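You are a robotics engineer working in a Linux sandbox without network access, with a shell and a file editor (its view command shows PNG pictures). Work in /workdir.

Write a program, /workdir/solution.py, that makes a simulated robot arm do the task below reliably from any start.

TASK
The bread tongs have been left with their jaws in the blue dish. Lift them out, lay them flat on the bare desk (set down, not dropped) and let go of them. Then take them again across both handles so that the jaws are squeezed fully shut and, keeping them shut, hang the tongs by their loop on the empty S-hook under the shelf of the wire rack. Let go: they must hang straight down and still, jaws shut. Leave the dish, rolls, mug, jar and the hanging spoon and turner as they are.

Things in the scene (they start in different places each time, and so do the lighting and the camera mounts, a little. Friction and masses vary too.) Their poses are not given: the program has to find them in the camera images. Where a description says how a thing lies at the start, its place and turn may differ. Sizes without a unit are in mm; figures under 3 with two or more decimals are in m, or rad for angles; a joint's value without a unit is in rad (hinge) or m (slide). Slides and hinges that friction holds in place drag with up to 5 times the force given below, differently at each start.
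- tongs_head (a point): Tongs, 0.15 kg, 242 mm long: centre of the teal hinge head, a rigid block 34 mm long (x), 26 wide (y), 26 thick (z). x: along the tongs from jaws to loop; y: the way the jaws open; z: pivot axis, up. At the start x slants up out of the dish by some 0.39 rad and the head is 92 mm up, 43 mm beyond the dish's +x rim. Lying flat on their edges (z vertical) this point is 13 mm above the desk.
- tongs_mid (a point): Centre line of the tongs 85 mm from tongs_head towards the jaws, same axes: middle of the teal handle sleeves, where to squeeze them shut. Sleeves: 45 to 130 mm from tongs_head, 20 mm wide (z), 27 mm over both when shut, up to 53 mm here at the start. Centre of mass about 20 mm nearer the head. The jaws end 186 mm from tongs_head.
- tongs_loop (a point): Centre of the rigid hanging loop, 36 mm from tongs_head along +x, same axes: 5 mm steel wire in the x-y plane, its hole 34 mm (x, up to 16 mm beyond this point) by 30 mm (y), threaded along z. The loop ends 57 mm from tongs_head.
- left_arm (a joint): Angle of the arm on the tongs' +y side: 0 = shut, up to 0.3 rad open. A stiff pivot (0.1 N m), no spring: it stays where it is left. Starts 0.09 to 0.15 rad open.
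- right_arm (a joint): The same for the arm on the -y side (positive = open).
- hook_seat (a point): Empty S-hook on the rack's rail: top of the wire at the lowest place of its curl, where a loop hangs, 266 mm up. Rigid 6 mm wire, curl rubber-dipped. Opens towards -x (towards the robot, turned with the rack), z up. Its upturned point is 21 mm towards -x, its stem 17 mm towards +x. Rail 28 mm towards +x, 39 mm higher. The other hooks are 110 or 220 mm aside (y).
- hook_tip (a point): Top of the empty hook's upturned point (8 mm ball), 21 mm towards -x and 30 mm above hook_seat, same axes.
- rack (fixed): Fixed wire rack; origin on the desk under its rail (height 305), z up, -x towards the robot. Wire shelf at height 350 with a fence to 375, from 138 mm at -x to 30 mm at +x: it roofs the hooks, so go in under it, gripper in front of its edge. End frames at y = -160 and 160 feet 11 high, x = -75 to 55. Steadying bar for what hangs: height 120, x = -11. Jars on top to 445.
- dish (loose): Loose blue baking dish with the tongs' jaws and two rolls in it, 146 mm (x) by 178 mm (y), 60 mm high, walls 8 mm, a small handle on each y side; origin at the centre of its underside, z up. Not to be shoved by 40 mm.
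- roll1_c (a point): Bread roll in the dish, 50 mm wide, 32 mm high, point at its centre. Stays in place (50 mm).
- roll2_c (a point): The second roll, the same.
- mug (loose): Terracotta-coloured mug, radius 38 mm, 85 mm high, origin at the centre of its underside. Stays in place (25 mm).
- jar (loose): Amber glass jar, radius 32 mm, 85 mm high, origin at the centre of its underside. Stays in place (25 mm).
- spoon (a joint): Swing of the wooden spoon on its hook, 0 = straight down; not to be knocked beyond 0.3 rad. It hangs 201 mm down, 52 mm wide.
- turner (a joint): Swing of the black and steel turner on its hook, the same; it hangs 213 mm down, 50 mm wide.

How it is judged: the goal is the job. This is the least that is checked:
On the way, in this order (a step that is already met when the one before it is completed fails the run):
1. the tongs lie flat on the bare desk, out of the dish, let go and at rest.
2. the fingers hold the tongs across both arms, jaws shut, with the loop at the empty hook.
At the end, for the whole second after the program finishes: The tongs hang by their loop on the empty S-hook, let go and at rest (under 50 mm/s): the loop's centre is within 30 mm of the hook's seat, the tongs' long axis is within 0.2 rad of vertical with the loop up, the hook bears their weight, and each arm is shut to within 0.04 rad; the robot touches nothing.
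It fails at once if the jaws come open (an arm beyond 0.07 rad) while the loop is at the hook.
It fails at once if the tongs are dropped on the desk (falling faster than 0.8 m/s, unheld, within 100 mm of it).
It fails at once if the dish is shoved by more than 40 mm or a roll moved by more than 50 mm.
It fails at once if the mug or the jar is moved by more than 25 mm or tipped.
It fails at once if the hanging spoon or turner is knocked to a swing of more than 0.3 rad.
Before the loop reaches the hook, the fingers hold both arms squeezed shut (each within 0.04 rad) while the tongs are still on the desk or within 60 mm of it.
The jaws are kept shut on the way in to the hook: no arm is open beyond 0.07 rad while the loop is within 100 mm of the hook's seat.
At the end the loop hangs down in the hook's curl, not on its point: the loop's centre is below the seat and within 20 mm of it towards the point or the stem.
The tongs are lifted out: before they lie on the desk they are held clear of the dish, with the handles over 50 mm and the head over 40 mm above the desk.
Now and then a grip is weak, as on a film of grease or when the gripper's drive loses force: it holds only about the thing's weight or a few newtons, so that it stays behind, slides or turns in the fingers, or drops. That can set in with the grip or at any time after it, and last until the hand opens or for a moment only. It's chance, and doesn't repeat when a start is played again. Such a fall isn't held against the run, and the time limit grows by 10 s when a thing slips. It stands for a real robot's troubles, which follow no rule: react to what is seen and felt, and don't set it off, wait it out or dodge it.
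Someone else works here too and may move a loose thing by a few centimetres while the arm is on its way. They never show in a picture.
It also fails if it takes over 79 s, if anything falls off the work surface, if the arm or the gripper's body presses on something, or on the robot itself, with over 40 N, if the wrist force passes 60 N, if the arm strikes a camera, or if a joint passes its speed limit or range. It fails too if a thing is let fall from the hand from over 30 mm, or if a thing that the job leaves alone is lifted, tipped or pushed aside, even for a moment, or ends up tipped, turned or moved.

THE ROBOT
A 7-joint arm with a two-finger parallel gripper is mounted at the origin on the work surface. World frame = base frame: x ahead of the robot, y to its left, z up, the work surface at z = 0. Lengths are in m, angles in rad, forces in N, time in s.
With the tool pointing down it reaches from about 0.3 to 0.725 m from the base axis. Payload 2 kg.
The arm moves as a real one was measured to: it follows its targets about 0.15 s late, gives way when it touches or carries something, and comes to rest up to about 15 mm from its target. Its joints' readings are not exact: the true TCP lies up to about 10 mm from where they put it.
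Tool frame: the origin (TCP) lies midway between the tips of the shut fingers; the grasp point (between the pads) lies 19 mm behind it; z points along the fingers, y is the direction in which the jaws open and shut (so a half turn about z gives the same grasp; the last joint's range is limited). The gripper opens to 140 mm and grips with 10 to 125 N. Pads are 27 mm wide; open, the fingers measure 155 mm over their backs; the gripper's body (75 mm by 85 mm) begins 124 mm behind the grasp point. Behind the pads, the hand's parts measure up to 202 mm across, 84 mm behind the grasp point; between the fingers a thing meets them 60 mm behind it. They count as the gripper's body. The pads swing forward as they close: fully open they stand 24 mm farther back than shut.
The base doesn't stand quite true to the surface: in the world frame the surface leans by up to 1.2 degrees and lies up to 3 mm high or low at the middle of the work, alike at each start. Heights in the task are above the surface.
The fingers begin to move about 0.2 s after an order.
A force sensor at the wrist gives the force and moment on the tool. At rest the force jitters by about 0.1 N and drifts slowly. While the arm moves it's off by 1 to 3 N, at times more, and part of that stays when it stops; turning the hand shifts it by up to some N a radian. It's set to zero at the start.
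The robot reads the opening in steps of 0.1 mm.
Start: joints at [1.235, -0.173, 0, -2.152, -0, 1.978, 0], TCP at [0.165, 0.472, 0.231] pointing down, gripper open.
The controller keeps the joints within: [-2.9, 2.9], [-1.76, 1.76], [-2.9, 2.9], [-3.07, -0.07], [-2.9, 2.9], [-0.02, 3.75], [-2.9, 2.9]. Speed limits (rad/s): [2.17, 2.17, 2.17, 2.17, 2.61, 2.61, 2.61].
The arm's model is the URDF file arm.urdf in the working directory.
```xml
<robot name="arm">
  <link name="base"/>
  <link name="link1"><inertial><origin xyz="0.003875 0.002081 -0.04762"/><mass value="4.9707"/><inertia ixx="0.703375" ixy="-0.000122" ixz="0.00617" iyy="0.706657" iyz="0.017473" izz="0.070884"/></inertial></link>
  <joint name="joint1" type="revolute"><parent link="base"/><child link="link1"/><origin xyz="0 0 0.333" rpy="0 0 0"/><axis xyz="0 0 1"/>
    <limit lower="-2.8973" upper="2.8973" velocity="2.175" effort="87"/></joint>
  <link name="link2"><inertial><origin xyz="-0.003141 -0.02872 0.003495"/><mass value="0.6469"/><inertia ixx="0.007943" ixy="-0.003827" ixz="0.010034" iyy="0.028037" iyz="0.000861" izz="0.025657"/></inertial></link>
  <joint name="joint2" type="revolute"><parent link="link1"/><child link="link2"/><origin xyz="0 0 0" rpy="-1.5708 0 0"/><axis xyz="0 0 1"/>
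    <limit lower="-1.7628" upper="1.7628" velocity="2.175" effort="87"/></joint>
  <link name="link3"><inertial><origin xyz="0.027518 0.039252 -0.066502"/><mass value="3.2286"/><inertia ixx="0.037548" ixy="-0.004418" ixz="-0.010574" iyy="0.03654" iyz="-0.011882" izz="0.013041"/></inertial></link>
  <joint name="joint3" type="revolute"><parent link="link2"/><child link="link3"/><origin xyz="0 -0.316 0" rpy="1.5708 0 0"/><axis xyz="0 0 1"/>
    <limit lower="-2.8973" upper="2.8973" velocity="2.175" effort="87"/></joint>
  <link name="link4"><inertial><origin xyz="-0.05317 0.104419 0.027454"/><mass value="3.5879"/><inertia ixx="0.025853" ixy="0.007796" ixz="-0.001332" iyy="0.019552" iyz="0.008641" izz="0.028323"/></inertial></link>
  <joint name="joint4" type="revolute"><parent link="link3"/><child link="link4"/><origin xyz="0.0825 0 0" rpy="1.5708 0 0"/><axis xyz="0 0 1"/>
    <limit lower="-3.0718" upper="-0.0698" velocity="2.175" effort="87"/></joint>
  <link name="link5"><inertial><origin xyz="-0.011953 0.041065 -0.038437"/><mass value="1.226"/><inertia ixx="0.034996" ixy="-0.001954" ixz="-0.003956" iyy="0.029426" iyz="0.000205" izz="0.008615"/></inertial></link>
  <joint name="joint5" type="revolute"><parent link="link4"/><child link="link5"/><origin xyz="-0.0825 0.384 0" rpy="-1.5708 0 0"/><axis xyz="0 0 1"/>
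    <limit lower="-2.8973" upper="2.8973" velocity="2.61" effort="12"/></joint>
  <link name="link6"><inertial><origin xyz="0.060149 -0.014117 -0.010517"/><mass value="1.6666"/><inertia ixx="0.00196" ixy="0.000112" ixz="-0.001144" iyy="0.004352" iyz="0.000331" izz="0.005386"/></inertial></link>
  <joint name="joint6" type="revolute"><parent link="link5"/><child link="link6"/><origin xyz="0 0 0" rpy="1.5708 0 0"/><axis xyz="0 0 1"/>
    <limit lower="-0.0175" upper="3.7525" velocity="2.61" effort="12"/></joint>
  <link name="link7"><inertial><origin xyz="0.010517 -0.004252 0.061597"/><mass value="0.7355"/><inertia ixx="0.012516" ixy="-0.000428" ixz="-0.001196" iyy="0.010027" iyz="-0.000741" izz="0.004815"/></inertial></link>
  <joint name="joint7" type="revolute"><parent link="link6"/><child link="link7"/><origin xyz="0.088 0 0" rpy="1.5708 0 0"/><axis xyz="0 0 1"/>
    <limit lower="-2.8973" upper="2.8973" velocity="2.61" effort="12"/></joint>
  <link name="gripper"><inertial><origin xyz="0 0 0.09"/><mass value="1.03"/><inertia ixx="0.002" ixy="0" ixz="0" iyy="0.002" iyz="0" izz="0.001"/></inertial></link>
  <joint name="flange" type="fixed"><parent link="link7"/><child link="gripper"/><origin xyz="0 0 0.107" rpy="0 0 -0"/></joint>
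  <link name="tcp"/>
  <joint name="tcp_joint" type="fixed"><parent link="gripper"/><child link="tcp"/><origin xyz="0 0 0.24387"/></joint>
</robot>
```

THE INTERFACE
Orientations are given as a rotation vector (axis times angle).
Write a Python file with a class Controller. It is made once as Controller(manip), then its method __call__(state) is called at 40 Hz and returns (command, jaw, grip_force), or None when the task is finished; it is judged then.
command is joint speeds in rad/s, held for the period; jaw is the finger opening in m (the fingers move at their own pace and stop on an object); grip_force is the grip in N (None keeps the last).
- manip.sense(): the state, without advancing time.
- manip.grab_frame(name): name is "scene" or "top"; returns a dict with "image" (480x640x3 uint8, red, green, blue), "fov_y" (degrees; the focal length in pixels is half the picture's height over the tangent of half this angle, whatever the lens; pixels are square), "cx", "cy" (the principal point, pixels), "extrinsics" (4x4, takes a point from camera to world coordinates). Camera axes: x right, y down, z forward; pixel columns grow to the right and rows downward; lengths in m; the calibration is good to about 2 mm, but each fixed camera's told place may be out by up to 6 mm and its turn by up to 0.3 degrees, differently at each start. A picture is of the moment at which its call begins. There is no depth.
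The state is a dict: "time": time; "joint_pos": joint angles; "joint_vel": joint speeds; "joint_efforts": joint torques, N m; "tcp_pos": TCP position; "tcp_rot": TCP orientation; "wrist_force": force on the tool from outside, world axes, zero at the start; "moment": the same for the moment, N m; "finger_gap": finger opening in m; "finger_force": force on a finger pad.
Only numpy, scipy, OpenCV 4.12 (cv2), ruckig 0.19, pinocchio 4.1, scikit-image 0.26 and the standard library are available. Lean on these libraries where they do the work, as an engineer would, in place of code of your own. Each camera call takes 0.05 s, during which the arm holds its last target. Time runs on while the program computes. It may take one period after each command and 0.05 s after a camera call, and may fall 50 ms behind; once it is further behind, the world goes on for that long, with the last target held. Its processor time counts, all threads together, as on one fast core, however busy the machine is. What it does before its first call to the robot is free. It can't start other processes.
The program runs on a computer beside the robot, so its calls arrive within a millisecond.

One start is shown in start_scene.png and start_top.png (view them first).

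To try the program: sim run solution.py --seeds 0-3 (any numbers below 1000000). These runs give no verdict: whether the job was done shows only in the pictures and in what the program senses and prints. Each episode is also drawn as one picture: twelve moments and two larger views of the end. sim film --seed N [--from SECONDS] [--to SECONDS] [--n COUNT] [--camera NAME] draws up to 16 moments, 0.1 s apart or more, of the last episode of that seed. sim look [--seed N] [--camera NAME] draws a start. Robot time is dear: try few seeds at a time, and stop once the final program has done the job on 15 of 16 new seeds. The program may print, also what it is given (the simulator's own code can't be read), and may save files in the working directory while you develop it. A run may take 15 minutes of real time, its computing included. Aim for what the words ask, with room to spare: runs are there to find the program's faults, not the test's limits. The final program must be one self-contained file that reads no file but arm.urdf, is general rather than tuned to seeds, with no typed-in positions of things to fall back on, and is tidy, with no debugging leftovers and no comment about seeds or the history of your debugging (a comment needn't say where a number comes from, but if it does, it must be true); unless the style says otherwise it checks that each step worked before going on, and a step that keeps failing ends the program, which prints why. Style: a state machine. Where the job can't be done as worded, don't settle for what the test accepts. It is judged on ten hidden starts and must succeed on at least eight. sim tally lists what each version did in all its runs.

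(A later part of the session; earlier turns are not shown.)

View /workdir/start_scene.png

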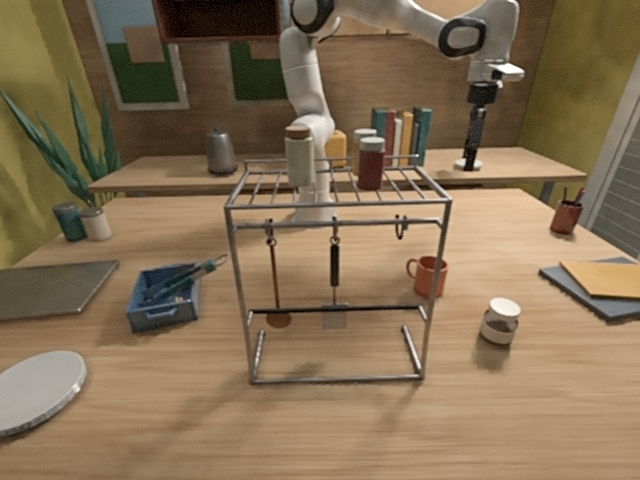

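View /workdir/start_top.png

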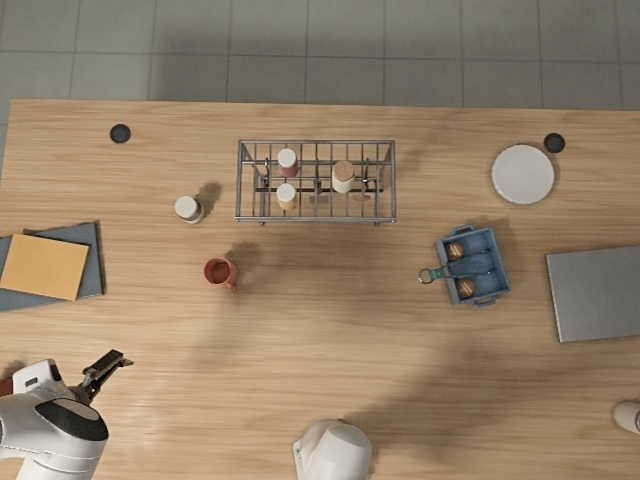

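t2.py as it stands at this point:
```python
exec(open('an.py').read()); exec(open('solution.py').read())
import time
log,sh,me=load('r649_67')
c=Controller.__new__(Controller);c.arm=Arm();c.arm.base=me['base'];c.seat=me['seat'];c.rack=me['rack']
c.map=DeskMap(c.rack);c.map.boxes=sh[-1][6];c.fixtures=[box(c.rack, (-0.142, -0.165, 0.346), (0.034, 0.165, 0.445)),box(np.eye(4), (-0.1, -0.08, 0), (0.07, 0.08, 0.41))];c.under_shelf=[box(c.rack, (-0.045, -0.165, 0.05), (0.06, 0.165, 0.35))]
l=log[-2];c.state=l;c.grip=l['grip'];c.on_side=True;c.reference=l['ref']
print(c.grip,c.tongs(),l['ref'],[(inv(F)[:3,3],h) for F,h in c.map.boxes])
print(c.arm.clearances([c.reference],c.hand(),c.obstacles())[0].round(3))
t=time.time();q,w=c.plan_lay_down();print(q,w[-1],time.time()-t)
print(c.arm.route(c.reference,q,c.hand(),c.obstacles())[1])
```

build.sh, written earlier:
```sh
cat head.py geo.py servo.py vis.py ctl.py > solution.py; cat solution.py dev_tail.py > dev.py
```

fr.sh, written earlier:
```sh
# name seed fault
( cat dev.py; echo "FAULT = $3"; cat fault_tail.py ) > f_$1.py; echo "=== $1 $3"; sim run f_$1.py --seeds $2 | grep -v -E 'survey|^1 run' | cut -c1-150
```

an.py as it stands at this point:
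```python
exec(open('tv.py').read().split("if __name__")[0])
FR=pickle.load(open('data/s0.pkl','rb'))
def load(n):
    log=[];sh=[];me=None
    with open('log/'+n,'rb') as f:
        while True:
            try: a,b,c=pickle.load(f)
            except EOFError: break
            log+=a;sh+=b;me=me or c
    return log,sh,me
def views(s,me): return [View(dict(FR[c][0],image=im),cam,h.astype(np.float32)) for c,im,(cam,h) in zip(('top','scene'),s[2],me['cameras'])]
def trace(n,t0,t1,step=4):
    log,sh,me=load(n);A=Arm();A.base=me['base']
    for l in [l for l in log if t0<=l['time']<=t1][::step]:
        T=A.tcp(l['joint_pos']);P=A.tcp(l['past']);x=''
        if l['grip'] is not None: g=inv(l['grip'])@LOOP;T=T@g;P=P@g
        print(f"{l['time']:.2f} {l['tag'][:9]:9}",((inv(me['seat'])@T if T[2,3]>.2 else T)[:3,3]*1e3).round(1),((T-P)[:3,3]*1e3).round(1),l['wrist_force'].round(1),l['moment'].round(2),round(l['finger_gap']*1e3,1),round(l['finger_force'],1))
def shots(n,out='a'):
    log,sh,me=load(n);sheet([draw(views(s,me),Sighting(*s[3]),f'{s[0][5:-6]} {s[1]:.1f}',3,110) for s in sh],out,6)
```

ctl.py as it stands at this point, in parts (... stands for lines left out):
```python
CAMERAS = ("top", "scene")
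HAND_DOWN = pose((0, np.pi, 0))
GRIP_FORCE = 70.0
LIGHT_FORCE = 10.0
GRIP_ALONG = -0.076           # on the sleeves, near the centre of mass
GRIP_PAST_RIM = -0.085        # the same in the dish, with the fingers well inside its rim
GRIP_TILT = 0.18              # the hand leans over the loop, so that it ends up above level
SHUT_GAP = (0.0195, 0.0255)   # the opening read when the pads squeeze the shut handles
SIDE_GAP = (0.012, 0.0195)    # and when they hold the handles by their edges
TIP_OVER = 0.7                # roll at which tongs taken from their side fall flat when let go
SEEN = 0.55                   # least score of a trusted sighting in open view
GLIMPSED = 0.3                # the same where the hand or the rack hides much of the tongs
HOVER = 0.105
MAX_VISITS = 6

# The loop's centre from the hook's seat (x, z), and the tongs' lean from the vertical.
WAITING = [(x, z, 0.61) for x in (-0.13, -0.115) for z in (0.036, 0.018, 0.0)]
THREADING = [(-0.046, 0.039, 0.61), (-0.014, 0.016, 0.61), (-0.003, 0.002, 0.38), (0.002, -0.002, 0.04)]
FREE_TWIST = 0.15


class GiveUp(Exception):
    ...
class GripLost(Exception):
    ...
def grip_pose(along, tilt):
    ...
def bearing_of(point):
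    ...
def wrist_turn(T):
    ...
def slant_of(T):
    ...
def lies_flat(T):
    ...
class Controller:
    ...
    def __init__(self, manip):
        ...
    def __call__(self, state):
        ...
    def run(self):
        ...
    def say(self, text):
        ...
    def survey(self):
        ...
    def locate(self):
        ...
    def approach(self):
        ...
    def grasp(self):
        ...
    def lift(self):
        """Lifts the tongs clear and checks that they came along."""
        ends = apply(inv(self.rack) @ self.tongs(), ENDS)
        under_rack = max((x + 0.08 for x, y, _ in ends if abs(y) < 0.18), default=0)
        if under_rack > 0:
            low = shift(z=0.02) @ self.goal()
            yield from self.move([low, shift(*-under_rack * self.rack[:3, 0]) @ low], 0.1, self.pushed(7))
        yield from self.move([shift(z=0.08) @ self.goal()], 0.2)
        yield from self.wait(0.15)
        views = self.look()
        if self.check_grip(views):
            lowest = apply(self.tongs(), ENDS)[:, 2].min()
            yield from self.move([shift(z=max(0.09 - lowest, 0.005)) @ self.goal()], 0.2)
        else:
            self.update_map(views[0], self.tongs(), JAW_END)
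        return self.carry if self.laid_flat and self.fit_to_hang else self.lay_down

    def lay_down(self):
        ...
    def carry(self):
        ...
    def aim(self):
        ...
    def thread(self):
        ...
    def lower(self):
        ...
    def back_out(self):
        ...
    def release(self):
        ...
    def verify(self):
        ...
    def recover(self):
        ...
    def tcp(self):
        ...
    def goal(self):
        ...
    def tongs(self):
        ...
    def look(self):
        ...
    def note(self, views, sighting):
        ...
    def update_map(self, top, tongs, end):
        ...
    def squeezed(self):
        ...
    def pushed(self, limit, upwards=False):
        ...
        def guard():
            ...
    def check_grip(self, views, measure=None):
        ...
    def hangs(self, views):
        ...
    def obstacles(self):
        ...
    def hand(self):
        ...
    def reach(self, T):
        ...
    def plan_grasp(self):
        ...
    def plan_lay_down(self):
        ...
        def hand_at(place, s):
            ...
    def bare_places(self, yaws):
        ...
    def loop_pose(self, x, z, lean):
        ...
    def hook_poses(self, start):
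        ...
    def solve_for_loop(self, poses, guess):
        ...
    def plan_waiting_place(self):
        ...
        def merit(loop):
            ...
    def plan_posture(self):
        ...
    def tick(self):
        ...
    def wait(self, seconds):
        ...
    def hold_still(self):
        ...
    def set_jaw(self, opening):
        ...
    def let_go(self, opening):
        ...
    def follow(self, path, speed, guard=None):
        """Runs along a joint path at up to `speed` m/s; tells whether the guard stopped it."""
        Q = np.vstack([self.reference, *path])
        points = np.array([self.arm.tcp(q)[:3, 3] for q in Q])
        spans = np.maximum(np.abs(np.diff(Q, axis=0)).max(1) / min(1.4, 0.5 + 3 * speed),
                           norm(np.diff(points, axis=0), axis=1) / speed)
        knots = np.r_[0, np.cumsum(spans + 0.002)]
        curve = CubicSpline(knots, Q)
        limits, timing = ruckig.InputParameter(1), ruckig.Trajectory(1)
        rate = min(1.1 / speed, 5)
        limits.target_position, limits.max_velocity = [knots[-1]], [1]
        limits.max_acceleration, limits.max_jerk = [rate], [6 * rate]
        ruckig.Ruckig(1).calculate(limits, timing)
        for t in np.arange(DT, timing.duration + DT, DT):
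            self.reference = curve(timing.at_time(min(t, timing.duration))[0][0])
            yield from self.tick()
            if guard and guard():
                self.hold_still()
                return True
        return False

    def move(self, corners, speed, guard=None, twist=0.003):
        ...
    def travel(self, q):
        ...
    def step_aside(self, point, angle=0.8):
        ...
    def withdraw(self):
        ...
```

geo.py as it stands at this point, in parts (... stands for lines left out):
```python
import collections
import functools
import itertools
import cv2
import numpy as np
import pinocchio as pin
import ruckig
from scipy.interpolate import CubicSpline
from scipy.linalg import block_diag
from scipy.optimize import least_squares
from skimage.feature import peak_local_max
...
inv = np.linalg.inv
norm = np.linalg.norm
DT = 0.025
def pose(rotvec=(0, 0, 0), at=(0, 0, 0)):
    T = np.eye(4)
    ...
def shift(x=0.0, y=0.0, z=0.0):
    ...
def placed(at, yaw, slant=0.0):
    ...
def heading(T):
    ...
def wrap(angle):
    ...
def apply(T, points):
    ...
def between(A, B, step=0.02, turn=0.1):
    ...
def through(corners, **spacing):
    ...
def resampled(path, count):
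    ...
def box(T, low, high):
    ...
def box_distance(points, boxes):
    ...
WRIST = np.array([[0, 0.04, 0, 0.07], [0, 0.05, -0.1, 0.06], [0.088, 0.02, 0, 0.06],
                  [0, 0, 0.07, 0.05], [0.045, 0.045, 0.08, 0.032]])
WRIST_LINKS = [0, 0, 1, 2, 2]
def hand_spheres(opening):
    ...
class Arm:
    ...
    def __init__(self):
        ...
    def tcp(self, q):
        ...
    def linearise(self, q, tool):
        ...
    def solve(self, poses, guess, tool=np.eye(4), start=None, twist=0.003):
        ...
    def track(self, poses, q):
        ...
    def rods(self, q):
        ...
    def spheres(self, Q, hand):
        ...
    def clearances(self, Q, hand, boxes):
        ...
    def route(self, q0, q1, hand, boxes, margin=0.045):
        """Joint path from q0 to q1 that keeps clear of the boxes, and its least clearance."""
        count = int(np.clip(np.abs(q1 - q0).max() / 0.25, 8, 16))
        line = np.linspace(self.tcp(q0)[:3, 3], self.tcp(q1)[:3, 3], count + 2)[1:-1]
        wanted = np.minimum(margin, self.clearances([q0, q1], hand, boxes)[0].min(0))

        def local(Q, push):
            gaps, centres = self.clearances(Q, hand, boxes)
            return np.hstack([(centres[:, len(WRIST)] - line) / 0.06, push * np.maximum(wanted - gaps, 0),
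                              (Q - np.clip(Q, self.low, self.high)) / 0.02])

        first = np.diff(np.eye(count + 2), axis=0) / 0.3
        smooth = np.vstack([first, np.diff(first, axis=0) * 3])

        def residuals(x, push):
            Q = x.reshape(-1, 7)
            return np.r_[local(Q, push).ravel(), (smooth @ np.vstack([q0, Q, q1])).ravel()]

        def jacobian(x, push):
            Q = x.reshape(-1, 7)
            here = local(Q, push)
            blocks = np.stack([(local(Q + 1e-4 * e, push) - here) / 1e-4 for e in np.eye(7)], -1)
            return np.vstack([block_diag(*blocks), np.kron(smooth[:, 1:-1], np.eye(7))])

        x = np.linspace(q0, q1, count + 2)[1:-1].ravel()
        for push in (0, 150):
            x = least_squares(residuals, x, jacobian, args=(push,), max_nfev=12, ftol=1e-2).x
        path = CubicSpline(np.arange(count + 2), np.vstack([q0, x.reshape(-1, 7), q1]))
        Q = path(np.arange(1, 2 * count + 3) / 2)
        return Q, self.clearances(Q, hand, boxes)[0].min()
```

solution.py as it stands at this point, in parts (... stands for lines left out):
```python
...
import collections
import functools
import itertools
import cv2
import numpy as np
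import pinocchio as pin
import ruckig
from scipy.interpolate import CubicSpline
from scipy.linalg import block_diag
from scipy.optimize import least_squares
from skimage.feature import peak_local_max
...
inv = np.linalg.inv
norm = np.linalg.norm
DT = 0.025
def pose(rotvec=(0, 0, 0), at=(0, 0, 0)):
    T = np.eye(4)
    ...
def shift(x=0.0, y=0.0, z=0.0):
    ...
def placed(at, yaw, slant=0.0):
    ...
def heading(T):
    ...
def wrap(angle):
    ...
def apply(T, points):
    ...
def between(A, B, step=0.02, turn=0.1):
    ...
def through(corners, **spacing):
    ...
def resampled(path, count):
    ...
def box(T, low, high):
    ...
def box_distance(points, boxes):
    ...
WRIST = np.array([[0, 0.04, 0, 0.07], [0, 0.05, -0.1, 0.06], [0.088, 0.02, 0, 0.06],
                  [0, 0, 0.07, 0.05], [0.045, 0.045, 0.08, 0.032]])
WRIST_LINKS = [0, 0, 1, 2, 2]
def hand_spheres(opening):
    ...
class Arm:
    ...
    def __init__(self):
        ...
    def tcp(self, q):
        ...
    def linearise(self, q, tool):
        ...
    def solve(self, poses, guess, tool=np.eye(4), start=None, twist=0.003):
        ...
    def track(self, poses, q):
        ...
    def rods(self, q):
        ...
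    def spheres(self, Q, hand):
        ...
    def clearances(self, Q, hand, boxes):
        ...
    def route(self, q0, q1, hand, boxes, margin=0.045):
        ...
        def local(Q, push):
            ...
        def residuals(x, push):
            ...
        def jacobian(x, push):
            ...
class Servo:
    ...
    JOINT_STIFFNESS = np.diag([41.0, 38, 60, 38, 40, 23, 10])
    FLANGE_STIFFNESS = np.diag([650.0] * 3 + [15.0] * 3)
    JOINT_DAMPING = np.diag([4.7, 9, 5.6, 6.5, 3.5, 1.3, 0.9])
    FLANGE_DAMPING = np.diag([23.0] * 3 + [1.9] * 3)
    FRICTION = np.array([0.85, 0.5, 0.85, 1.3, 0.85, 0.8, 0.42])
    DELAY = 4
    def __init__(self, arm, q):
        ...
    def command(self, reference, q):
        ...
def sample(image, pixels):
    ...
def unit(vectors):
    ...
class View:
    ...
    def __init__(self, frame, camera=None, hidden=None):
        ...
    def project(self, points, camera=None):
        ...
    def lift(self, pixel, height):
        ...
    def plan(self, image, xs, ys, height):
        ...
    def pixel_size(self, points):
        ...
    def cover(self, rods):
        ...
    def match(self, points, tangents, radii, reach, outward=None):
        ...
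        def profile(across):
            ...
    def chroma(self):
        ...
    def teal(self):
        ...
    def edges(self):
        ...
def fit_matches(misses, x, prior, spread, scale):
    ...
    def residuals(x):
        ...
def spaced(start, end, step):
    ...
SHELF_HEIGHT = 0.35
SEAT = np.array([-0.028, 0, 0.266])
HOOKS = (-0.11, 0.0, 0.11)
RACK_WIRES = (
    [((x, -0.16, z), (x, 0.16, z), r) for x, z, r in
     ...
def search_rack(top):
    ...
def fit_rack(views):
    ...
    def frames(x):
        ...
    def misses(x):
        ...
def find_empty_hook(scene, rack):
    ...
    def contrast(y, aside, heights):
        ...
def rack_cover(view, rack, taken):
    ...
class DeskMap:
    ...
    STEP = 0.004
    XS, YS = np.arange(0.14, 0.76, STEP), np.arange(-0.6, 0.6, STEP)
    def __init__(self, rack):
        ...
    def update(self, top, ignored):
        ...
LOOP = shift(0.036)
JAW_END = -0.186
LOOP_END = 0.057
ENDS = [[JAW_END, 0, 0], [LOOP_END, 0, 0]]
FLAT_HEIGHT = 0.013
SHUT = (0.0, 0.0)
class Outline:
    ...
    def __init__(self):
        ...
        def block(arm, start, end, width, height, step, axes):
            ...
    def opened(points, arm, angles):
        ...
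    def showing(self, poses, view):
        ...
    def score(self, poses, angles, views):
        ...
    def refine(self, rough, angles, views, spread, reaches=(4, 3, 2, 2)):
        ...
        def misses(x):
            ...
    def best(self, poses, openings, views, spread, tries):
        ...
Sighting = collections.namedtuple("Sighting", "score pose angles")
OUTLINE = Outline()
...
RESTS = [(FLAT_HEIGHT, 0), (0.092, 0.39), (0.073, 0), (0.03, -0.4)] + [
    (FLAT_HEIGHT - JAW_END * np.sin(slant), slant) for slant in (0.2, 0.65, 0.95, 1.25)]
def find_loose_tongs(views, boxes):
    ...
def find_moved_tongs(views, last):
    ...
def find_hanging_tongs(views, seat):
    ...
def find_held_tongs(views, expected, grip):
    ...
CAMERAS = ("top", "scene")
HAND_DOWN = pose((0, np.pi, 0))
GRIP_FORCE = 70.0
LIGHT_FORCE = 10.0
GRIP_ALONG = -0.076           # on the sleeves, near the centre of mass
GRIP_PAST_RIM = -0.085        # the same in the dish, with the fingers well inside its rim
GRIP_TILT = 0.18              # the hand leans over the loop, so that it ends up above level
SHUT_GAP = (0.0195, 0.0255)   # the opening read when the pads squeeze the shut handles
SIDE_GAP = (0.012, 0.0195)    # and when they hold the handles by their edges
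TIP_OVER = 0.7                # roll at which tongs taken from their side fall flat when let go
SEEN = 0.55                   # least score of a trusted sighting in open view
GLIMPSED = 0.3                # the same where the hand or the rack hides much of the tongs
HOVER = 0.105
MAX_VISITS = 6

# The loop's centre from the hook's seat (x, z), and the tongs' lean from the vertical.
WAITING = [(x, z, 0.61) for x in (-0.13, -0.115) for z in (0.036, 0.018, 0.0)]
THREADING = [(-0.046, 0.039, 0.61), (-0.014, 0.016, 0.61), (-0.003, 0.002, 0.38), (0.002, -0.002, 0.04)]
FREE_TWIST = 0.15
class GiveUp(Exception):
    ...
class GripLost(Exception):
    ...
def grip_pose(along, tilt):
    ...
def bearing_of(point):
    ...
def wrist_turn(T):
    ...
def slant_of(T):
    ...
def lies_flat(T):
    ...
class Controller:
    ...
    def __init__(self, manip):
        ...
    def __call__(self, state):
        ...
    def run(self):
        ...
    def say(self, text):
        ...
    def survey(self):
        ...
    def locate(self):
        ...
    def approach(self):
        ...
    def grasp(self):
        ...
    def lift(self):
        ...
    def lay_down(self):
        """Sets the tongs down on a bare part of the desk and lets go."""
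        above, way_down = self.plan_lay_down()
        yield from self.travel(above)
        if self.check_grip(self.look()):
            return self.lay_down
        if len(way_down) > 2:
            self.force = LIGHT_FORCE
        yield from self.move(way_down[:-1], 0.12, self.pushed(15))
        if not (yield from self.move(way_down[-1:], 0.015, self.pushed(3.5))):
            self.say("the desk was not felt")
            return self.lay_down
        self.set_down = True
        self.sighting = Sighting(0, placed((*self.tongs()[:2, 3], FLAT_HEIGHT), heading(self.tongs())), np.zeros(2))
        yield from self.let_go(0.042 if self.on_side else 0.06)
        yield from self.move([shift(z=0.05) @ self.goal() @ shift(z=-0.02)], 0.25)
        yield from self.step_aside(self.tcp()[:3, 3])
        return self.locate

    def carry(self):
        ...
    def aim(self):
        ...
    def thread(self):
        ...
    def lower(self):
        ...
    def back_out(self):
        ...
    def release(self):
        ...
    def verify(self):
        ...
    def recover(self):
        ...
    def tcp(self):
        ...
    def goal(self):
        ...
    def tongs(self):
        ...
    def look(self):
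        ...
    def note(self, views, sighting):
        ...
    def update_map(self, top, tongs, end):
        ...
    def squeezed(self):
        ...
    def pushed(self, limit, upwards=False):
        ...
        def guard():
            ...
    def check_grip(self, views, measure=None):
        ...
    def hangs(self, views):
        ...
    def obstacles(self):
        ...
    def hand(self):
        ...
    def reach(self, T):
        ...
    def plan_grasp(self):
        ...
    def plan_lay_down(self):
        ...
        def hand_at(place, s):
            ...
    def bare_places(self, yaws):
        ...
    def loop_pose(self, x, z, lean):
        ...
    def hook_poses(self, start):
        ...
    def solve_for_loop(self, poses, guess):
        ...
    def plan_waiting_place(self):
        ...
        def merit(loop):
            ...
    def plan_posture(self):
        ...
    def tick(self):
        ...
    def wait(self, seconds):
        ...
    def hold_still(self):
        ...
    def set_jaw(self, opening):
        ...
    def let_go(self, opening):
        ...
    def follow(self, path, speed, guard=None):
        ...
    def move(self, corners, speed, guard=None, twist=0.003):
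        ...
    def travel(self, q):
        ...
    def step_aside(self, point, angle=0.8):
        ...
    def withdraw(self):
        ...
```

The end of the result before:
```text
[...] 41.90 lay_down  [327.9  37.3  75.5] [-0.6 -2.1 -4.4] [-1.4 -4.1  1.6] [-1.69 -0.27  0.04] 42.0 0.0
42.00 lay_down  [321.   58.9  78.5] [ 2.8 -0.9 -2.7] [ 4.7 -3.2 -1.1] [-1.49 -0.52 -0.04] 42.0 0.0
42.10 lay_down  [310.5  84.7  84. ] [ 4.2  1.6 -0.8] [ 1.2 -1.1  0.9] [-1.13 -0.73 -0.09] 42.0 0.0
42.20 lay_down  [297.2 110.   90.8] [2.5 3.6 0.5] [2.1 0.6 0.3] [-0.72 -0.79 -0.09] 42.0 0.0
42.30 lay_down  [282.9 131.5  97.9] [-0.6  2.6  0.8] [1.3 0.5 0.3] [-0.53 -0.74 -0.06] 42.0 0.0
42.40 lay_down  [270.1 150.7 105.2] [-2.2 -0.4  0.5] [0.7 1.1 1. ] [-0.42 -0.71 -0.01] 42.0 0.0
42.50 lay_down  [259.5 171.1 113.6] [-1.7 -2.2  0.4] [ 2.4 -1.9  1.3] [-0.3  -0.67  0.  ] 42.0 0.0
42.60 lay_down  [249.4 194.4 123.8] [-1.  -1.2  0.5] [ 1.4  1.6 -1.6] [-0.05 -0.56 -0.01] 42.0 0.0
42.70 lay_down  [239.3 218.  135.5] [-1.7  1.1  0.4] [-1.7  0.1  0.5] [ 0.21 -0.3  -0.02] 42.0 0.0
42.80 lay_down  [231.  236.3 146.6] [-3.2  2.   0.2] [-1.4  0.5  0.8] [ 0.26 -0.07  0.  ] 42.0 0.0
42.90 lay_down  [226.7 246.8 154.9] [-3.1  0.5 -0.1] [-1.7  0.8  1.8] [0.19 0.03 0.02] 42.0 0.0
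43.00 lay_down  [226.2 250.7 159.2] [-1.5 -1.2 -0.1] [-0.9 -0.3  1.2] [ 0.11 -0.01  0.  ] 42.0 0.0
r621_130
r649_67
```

```bash
cd /workdir && python - <<'E'
s=open('ctl.py').read()
s=s.replace("[shift(z=0.05) @ self.goal() @ shift(z=-0.02)], 0.25","[self.goal() @ shift(z=-0.07)], 0.25").replace("TIP_OVER = 0.7 ","TIP_OVER = 0.8 ")
open('ctl.py','w').write(s)
E
sh build.sh; cat > t2.py <<'E'
exec(open('an.py').read()); exec(open('solution.py').read())
import time
log,sh,me=load('r621_130')
c=Controller.__new__(Controller);c.arm=Arm();c.arm.base=me['base'];c.seat=me['seat'];c.rack=me['rack'];c.scene=views(sh[0],me)[1]
c.map=DeskMap(c.rack);c.map.boxes=sh[-1][6];c.fixtures=[box(c.rack, (-0.142, -0.165, 0.346), (0.034, 0.165, 0.445)),box(np.eye(4), (-0.1, -0.08, 0), (0.07, 0.08, 0.41))];c.under_shelf=[box(c.rack, (-0.045, -0.165, 0.05), (0.06, 0.165, 0.35))]
l=log[-2];c.state=l;c.grip=l['grip'];c.on_side=False;c.reference=l['ref']
print(c.grip,c.tongs(),c.rack,l['ref'],[(inv(F)[:3,3],h) for F,h in c.map.boxes])
q=c.plan_posture()[0];print(q)
Q,r=c.arm.route(c.reference,q,c.hand(),c.obstacles());g,ce=c.arm.clearances(np.vstack([c.reference,Q]),c.hand(),c.obstacles())
print(g.min(1),g.argmin(1),ce[np.arange(len(g)),g.argmin(1)][:12])
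sheet([draw(views(s,me),Sighting(*s[3]),f'{s[0][5:-6]} {s[1]:.1f}',3,110) for s in sh[-3:]],'a',3)
E
python t2.py
```

```text
[[-0.984  0.    -0.179 -0.076]
 [ 0.     1.     0.     0.   ]
 [ 0.179  0.    -0.984 -0.006]
 [ 0.     0.     0.     1.   ]] [[ 0.123 -0.992  0.005  0.508]
 [ 0.992  0.123  0.004  0.278]
 [-0.004  0.004  1.     0.093]
 [ 0.     0.     0.     1.   ]] [[ 1.     0.017 -0.     0.647]
 [-0.017  1.    -0.     0.02 ]
 [ 0.     0.     1.     0.   ]
 [ 0.     0.     0.     1.   ]] [ 0.469  0.21  -0.003 -2.05  -0.175  2.136  2.26 ] [(array([ 0.402, -0.58 , -0.007]), array([0.038, 0.114, 0.092])), (array([ 0.456, -0.388, -0.02 ]), array([0.082, 0.112, 0.08 ])), (array([ 0.466,  0.342, -0.007]), array([0.042, 0.038, 0.092])), (array([ 0.546,  0.448, -0.007]), array([0.038, 0.038, 0.092])), (array([ 0.704, -0.514, -0.007]), array([0.086, 0.052, 0.092]))]
[-0.257 -0.61   0.549 -2.72  -2.614  3.371 -0.204]
[-0.004 -0.019 -0.004  0.013  0.039  0.032  0.028  0.032  0.041  0.051  0.048  0.044  0.044  0.045  0.045  0.046  0.052  0.059  0.06   0.054  0.05 ] [16 16 16 16 16 16 16 16 16 21  1  1  1  1 21 21  1  1  2  2  2] [[0.516 0.317 0.093]
 [0.482 0.301 0.081]
 [0.449 0.286 0.073]
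 [0.418 0.27  0.065]
 [0.388 0.251 0.057]
 [0.363 0.227 0.05 ]
 [0.349 0.2   0.046]
 [0.349 0.174 0.05 ]
 [0.36  0.148 0.059]
 [0.548 0.225 0.13 ]
 [0.167 0.115 0.442]
 [0.167 0.098 0.444]]
```

```bash
cd /workdir && python - <<'E'
s=open('ctl.py').read()
def R(a,b):
    global s
    assert s.count(a)==1,a
    s=s.replace(a,b)
R("""        if self.check_grip(views):
            lowest = apply(self.tongs(), ENDS)[:, 2].min()
            yield from self.move([shift(z=max(0.09 - lowest, 0.005)) @ self.goal()], 0.2)
        else:
            self.update_map(views[0], self.tongs(), JAW_END)
""","""        slipped = self.check_grip(views)
        self.update_map(views[0], self.tongs(), JAW_END)
        ends = apply(self.tongs(), ENDS)
        if slipped or box_distance(ends, self.obstacles()).min() < 0.025:
            yield from self.move([shift(z=max(0.12 - ends[:, 2].min(), 0.005)) @ self.goal()], 0.2)
""")
open('ctl.py','w').write(s)
s=open('geo.py').read()
R("wanted = np.minimum(margin, self.clearances([q0, q1], hand, boxes)[0].min(0))","wanted = np.clip(self.clearances([q0, q1], hand, boxes)[0].min(0), 0.01, margin)")
open('geo.py','w').write(s)
E
sh build.sh; sh fr.sh b 46 "('thread',1,.9,.15,.031)" | tail -n +26; sh fr.sh d 48 "('thread',1,1,.4,.05)" | tail -n +26
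```

```text
             hanging 0.23 [0.642 0.065 0.213] h-0.07 s1.48 r-0.02 [ 0.003 -0.004] [ -4.477  -1.72  -16.932]
     26.2 s  the tongs do not hang on the hook   [gap 60.0 ff 0]
     29.1 s  locate   [gap 60.0 ff 0]
             loose 0.80 [0.616 0.064 0.094] h0.00 s0.46 r-0.00 [-0.001 -0.001] 
     31.6 s  grasp   [gap 62.0 ff 0]
     34.3 s  lift   [gap 23.5 ff 68]
             held 0.62 [0.54  0.065 0.198] h0.01 s0.46 r-0.00 [-0.001 -0.   ] [ 0.685 -1.486  5.99 ] [0.    0.001 0.006]
     36.6 s  carry   [gap 23.4 ff 68]
     39.5 s  aim   [gap 23.4 ff 68]
             held 0.91 [0.512 0.12  0.263] h0.05 s0.96 r0.01 [-0.002 -0.003] [ 4.173 -2.75   8.507] [ 0.    -0.002 -0.016]
     39.8 s  thread   [gap 23.4 ff 68]
     45.1 s  the loop knocked against something   [gap 23.4 ff 76]
     45.1 s  back_out   [gap 23.4 ff 76]
             hanging 0.66 [0.643 0.066 0.219] h-0.24 s1.56 r-0.01 [-0.003 -0.012] [ -6.441  -1.147 -10.903]
     45.1 s  release   [gap 23.4 ff 76] loop [ 2.058  0.537 -3.113]
             45.82 open finger force 4.5 in release
     47.6 s  verify   [gap 60.0 ff 0]
             hanging 0.89 [0.647 0.069 0.214] h-0.19 s1.52 r-0.05 [-0.011 -0.014] [ -2.582   3.601 -15.832]
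             hanging 0.88 [0.647 0.069 0.214] h-0.18 s1.52 r-0.05 [-0.011 -0.014] [ -2.483   3.471 -15.592]
     49.3 s  done: the tongs hang on the hook   [gap 60.0 ff 0]
             shifts [4. 2. 0.]
seed 46 drawn, picture: /workdir/pics/film_78_46.png
             hanging 0.19 [0.611 0.137 0.214] h-0.01 s1.46 r0.07 [0.018 0.015] [ -6.872   3.711 -16.053]
     26.6 s  the tongs do not hang on the hook   [gap 60.0 ff 0]
     29.5 s  locate   [gap 60.0 ff 0]
             loose 0.90 [0.544 0.271 0.021] h2.78 s0.06 r1.00 [0. 0.] 
     33.7 s  grasp   [gap 62.0 ff 0]
     36.4 s  lift   [gap 17.0 ff 70]
     37.3 s  lay_down   [gap 17.0 ff 70]
             route room 0.012
     38.2 s  stopped: the arm ran into something   [gap 17.0 ff 70]
             shifts [0. 0. 0.]
seed 48 drawn, picture: /workdir/pics/film_79_48.png
```

```bash
cd /workdir && python - <<'E'
exec(open('an.py').read())
trace('r621_130',37.2,38.3,3)
log,sh,me=load('r621_130');print(log[-1]['ref'],[l['ref'] for l in log if l['time']>37.2][0])
log,sh,me=load('r649_67')
s=[s for s in sh if s[1]>39][0]
sheet([draw(views(s,me),Sighting(*s[3]),f'{s[0][5:-6]} {s[1]:.1f}',4,90),draw(views(s,me),Sighting(0,s[4][0],np.zeros(2)),'expected',4,90)],'a',2)
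E
```

View /workdir/pics/film_79_48.png

View /workdir/pics/a.png

```text
37.22 lift      [552.8 304.6 108. ] [-0.9 -0.8  5.3] [-1.   0.7 -0.7] [ 1.11 -0.43  0.01] 17.0 69.7
37.29 lift      [551.9 304.2 104.4] [-1.8 -1.2  1.7] [-2.5 -0.2 -1.6] [ 1.1  -0.33 -0.02] 17.0 69.7
37.47 lay_down  [551.5 304.3  99.2] [-2.2 -1.1 -3.5] [-1.4  0.4 -2. ] [ 1.11 -0.34 -0.03] 17.0 69.7
37.54 lay_down  [551.6 304.4  99.3] [-2.1 -1.  -3.5] [-1.   0.3 -1.9] [ 1.1  -0.36 -0.  ] 17.0 69.7
37.62 lay_down  [553.4 306.2 100.9] [-1.5 -1.3 -3.9] [-1.4 -1.3 -4.3] [ 1.   -0.24 -0.02] 17.0 69.7
37.69 lay_down  [559.1 313.2 107.8] [-0.4 -1.8 -4.3] [-1.4 -1.3 -3.8] [ 1.   -0.21 -0.05] 17.0 69.7
37.77 lay_down  [565.6 323.6 118.3] [ 1.7 -0.2 -1.8] [-0.7  1.3  1.5] [ 1.18 -0.4   0.03] 17.0 69.7
37.84 lay_down  [564.4 326.  120.1] [3.7 4.4 4.7] [0.9 2.9 3.9] [ 1.45 -0.54  0.07] 17.0 69.8
37.92 lay_down  [550.5 310.7 104.1] [3.  6.9 8.5] [0.6 2.9 0.2] [ 1.4  -0.3   0.06] 17.0 69.7
37.99 lay_down  [531.4 286.   80.6] [-0.5  3.5  4.8] [-1.6  0.6 -0.9] [ 1.44 -0.25  0.02] 17.0 69.8
38.07 lay_down  [510.5 257.2  55.8] [-1.3  1.1  0.9] [ 0.1  2.3 -2.8] [ 1.59 -0.37 -0.06] 17.0 69.8
38.14 lay_down  [487.9 232.4  39. ] [-0.6 -6.9 -7.7] [ -2.8 -10.4 -12.5] [ 1.33 -0.1  -0.18] 17.0 69.7
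[ 0.598  0.474 -0.062 -1.841 -0.457  1.796  2.24 ] [ 0.522  0.427 -0.007 -1.728 -0.276  1.843  2.478]
```

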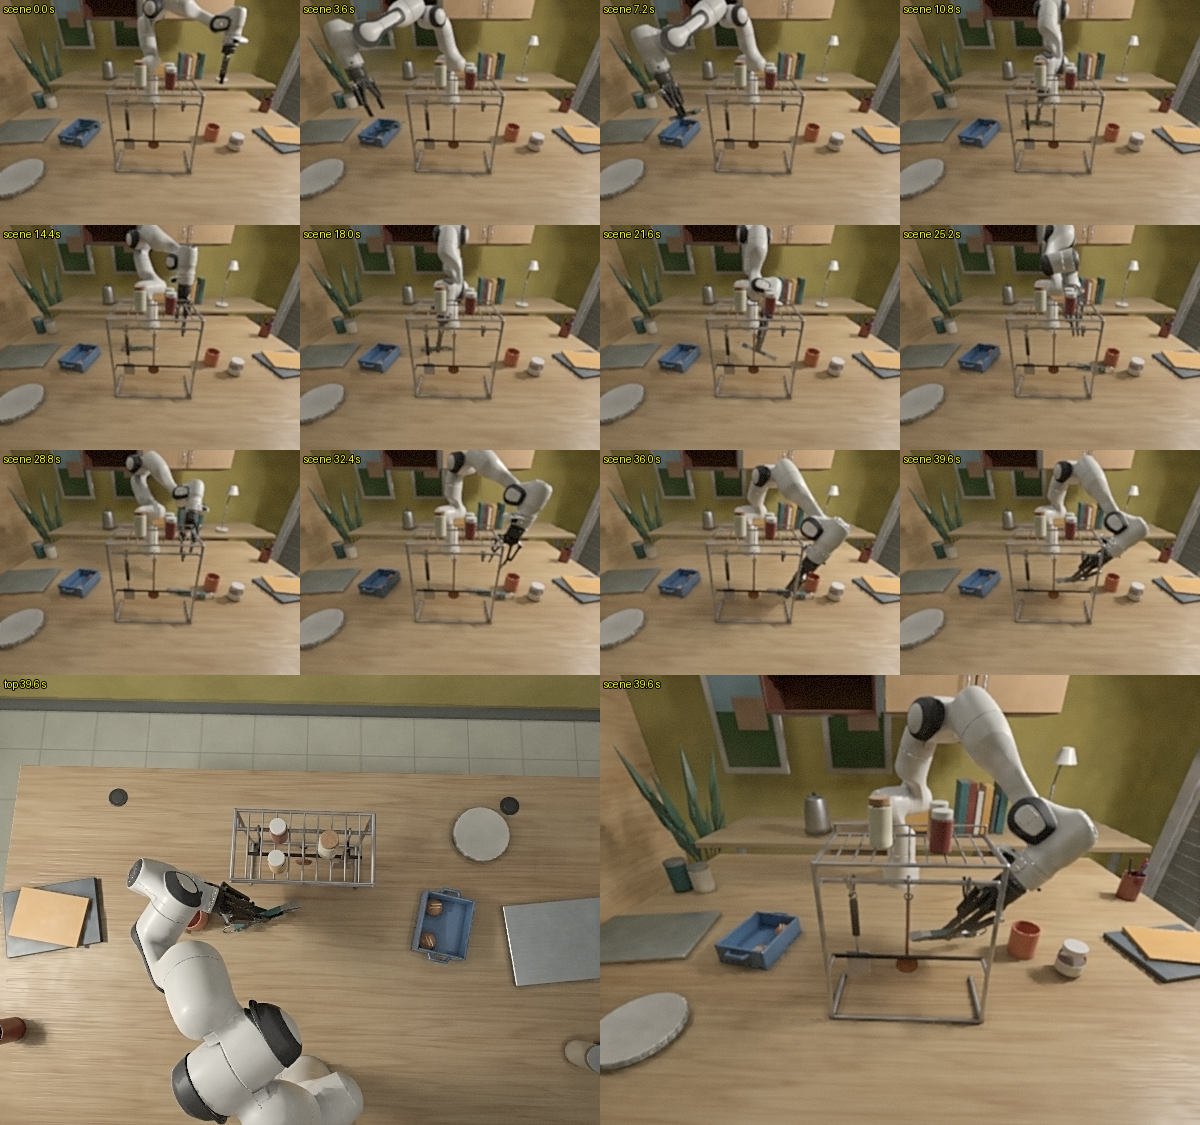

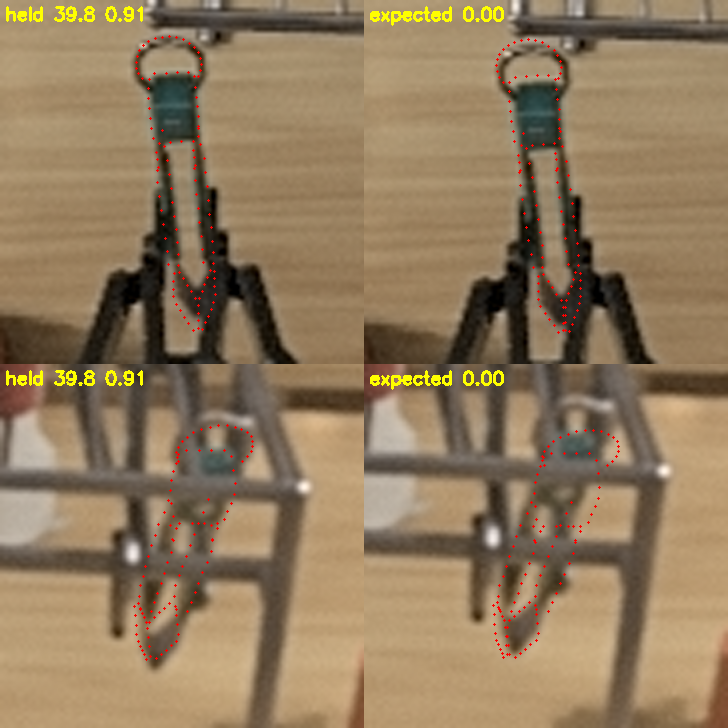

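```bash
cd /workdir && python - <<'E'
exec(open('an.py').read())
import os,itertools
for n in sorted(os.listdir('log')):
    try: log,sh,me=load(n)
    except Exception: continue
    o=[]
    for tag,g in itertools.groupby(log,lambda l:l['tag']):
        g=list(g)
        if tag in('approach','lay_down','carry','thread') and len(g)>20:
            Q=np.array([l['ref'] for l in g]);a=np.abs(np.diff(Q,2,axis=0)).max(1)/DT**2;F=np.array([l['wrist_force'] for l in g])
            o.append(f"{tag[:3]} {np.sort(a)[-4]:.0f}/{norm(F-F[0],axis=1).max():.0f}N")
    print(n,*o)
E
```

```text
Traceback (most recent call last):
  File "<stdin>", line 10, in <module>
KeyError: 'ref'
```

```bash
cd /workdir && python - <<'E'
exec(open('an.py').read())
import os,itertools
for n in sorted(os.listdir('log')):
    try: log,sh,me=load(n);log[0]['ref']
    except Exception: continue
    o=[]
    for tag,g in itertools.groupby(log,lambda l:l['tag']):
        g=list(g)
        if tag in('approach','lay_down','carry','thread') and len(g)>20:
            Q=np.array([l['ref'] for l in g]);a=np.abs(np.diff(Q,2,axis=0)).max(1)/DT**2;F=np.array([l['wrist_force'] for l in g])
            o.append(f"{tag[:3]} {np.sort(a)[-4]:.0f}/{norm(F-F[0],axis=1).max():.0f}N")
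    print(n,*o)
E
```

```text
r604_181 app 2/4N lay 3/8N app 3/4N lay 4/22N app 3/4N car 3/4N thr 3/2N
r611_147 app 2/4N lay 6/6N app 3/4N car 3/5N thr 3/3N
r621_130 app 2/5N lay 4/9N app 3/4N car 3/6N thr 2/2N app 3/3N lay 7/15N
r622_28 app 2/6N lay 10/8N app 3/4N car 3/5N thr 3/2N
r624_91 app 2/5N lay 4/10N app 3/5N car 3/4N thr 3/2N
r632_-111 app 2/5N lay 5/7N app 3/4N car 3/3N thr 3/3N
r633_81 app 2/5N lay 4/11N app 3/4N car 3/3N app 3/4N lay 4/5N app 3/4N car 3/3N thr 3/2N
r641_90 app 2/5N lay 13/12N app 3/4N car 3/4N thr 3/3N
r643_-94 app 2/6N lay 8/8N app 3/3N car 3/3N thr 3/2N
r646_42 app 2/5N lay 7/7N app 3/4N car 3/3N thr 3/2N
r647_139 app 2/7N lay 5/9N app 3/4N car 3/3N app 3/4N lay 4/14N app 3/4N car 3/3N thr 3/2N
r649_-48 app 2/5N lay 4/10N app 3/3N car 3/3N app 3/3N lay 3/6N app 3/4N car 3/4N thr 3/2N
r649_67 app 2/5N lay 8/12N app 3/4N car 3/5N thr 1/2N app 3/4N car 3/2N thr 3/7N
r654_-64 app 2/5N lay 7/6N app 3/5N car 3/3N thr 3/2N
r657_-110 app 2/5N lay 5/15N app 3/4N car 3/3N thr 3/3N
r660_128 app 2/5N lay 7/9N app 3/5N car 3/5N app 3/4N lay 3/7N app 3/3N car 3/3N thr 3/2N
r665_15 app 2/5N lay 5/9N app 3/4N car 3/4N thr 3/3N
r669_45 app 2/5N lay 5/11N app 3/4N car 3/4N thr 3/2N
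r671_50 app 2/5N lay 5/11N app 3/4N car 3/5N thr 3/2N
r673_-51 app 2/5N app 4/5N lay 5/10N app 3/4N car 3/2N thr 3/2N
r681_208 app 2/5N lay 5/9N app 3/3N car 3/4N thr 3/3N
r693_18 app 2/5N lay 6/12N app 3/4N car 3/3N thr 3/2N
```

```bash
cd /workdir && python - <<'E'
s=open('ctl.py').read()
def R(a,b):
    global s
    assert s.count(a)==1,a
    s=s.replace(a,b)
R("""        limits.target_position, limits.max_velocity = [knots[-1]], [1]
""","""        bend = np.abs(curve(knots[2:-2], 2)).max(initial=MAX_BEND)
        limits.target_position, limits.max_velocity = [knots[-1]], [np.sqrt(MAX_BEND / bend)]
""")
R("HOVER = 0.105\n","HOVER = 0.105\nMAX_BEND = 5.0                # joint acceleration, rad/s^2, that the bends of a path may ask for\n")
open('ctl.py','w').write(s)
E
sh build.sh; sh fr.sh d 48 "('thread',1,1,.4,.05)" | tail -n +3;  sh fr.sh b 45 "('aim',1,0,.3,.04)" | tail -n +22
```

```text
  peaks (forces smoothed over 0.04 s; joint_speed as a share of its limit): {'wrist_N': 6.07, 'joint_speed': 0.62}
      0.0 s  locate   [gap 140.0 ff 0]
             loose 0.96 [ 0.478 -0.285  0.089] h1.35 s0.41 r-0.02 [0.121 0.116] 
             log/r621_130
      3.6 s  grasp   [gap 78.6 ff 0]
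      6.5 s  lift   [gap 23.2 ff 69]
             held 0.90 [ 0.48  -0.28   0.169] h1.35 s0.41 r0.01 [-0.001 -0.001] [ 2.698 -3.387 -2.535] [-0.001  0.003 -0.006]
      7.5 s  lay_down   [gap 23.2 ff 68]
             held 0.51 [0.34  0.003 0.057] h1.56 s-0.00 r-0.00 [-0.001 -0.002] [-1.168 -1.302  3.032] [-0.     0.001 -0.014]
     14.5 s  locate   [gap 60.0 ff 0]
             loose 0.88 [ 0.333 -0.002  0.013] h1.64 s0.00 r0.00 [-0. -0.] 
     16.3 s  grasp   [gap 62.0 ff 0]
     19.1 s  lift   [gap 23.0 ff 69]
             held 0.56 [0.33  0.002 0.093] h1.63 s0.00 r-0.00 [-0.002 -0.002] [ 2.878 -0.496 -0.786] [-0.    -0.    -0.008]
     20.0 s  carry   [gap 23.0 ff 69]
     22.8 s  aim   [gap 23.0 ff 69]
             held 0.96 [0.473 0.127 0.235] h0.05 s0.95 r0.02 [-0.001 -0.002] [ 3.137 -4.389 -2.029] [ 0.    -0.    -0.018]
     23.1 s  thread   [gap 23.0 ff 69]
             24.72 finger force 11.6 gap 0.0271
     25.3 s  recover   [gap 2.6 ff 0]
     25.3 s  the tongs slipped out of the fingers   [gap 2.6 ff 0]
             25.29 finger force 0.0 gap 0.0026
     26.4 s  verify   [gap 60.0 ff 0]
             hanging 0.20 [0.613 0.135 0.213] h-0.01 s1.47 r0.06 [0.033 0.033] [ -5.54    2.253 -16.972]
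     26.6 s  the tongs do not hang on the hook   [gap 60.0 ff 0]
     29.6 s  locate   [gap 60.0 ff 0]
             loose 0.81 [0.506 0.284 0.014] h1.29 s-0.00 r-0.00 [0. 0.] 
     33.8 s  grasp   [gap 62.0 ff 0]
     36.6 s  lift   [gap 23.1 ff 70]
             held 0.70 [0.502 0.283 0.09 ] h1.28 s-0.00 r0.00 [-0.001 -0.001] [ 1.123  0.422 -1.136] [-0.    -0.    -0.004]
     38.5 s  carry   [gap 23.1 ff 69]
             route room 0.008
     41.0 s  aim   [gap 23.1 ff 69]
             held 0.96 [0.472 0.127 0.237] h0.05 s0.96 r0.02 [-0.001 -0.003] [ 3.136 -5.449 -0.629] [ 0.    -0.    -0.026]
     41.4 s  thread   [gap 23.1 ff 69]
     46.5 s  lower   [gap 23.1 ff 70]
             held 0.69 [0.62  0.127 0.223] h0.01 s1.53 r-0.02 [-0.002 -0.001] [-5.237 -3.005  1.944] [-0.001 -0.     0.016]
     48.5 s  release   [gap 23.1 ff 70] loop [ -0.189   0.048 -17.513]
     51.1 s  verify   [gap 60.0 ff 0]
             hanging 0.84 [0.623 0.13  0.215] h-0.08 s1.57 r-0.00 [-0.008 -0.012] [  1.354  -0.11  -15.429]
             hanging 0.86 [0.622 0.13  0.214] h-0.09 s1.57 r-0.00 [-0.01  -0.011] [  1.085  -0.054 -15.686]
     52.7 s  done: the tongs hang on the hook   [gap 60.0 ff 0]
             shifts [0. 3. 0.]
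seed 48 drawn, picture: /workdir/pics/film_80_48.png
     23.3 s  recover   [gap 0.0 ff 0]
     23.3 s  the tongs slipped out of the fingers   [gap 0.0 ff 0]
             23.28 finger force 0.0 gap 0.0000
     27.0 s  locate   [gap 60.0 ff 0]
             loose 0.88 [0.55  0.182 0.013] h0.25 s-0.00 r0.00 [-0. -0.] 
             route room 0.010
     29.3 s  grasp   [gap 62.0 ff 0]
     32.1 s  lift   [gap 22.8 ff 68]
             held 0.64 [0.538 0.175 0.125] h0.25 s-0.00 r0.00 [0. 0.] [ 8.351 -7.878 11.56 ] [ 0.001 -0.    -0.   ]
     33.8 s  lay_down   [gap 22.8 ff 68]
             held 0.83 [0.396 0.103 0.059] h1.57 s0.00 r-0.00 [-0.001 -0.001] [1.486 3.291 5.077] [-0.    -0.001 -0.002]
     41.0 s  locate   [gap 60.0 ff 0]
             loose 0.90 [0.392 0.103 0.013] h1.63 s-0.00 r0.00 [0. 0.] 
     44.8 s  grasp   [gap 62.0 ff 0]
     47.5 s  lift   [gap 22.9 ff 70]
             held 0.71 [0.382 0.104 0.092] h1.62 s-0.00 r0.00 [ 0. -0.] [ 2.201  5.385 -1.28 ] [-0.     0.    -0.006]
     48.5 s  carry   [gap 22.9 ff 70]
     51.3 s  aim   [gap 22.9 ff 70]
             held 1.00 [0.513 0.12  0.24 ] h0.16 s0.96 r0.01 [-0.001 -0.002] [ 3.166 -3.399  3.082] [-0.    -0.    -0.017]
     51.7 s  thread   [gap 22.9 ff 70]
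     56.7 s  lower   [gap 22.9 ff 70]
             held 0.80 [0.651 0.136 0.227] h0.03 s1.53 r-0.01 [-0.001 -0.001] [-0.891 -3.318 -1.608] [-0.001  0.     0.009]
     59.0 s  release   [gap 22.9 ff 70] loop [  0.638   0.701 -14.38 ]
     61.6 s  verify   [gap 60.0 ff 0]
             hanging 0.85 [0.649 0.139 0.215] h-0.08 s1.54 r-0.01 [-0.01  -0.012] [  0.335  -0.055 -14.542]
             hanging 0.86 [0.651 0.138 0.216] h-0.07 s1.56 r-0.01 [-0.011 -0.009] [  2.811  -1.039 -14.144]
     63.4 s  done: the tongs hang on the hook   [gap 60.0 ff 0]
             shifts [0. 0. 0.]
seed 45 drawn, picture: /workdir/pics/film_81_45.png
```

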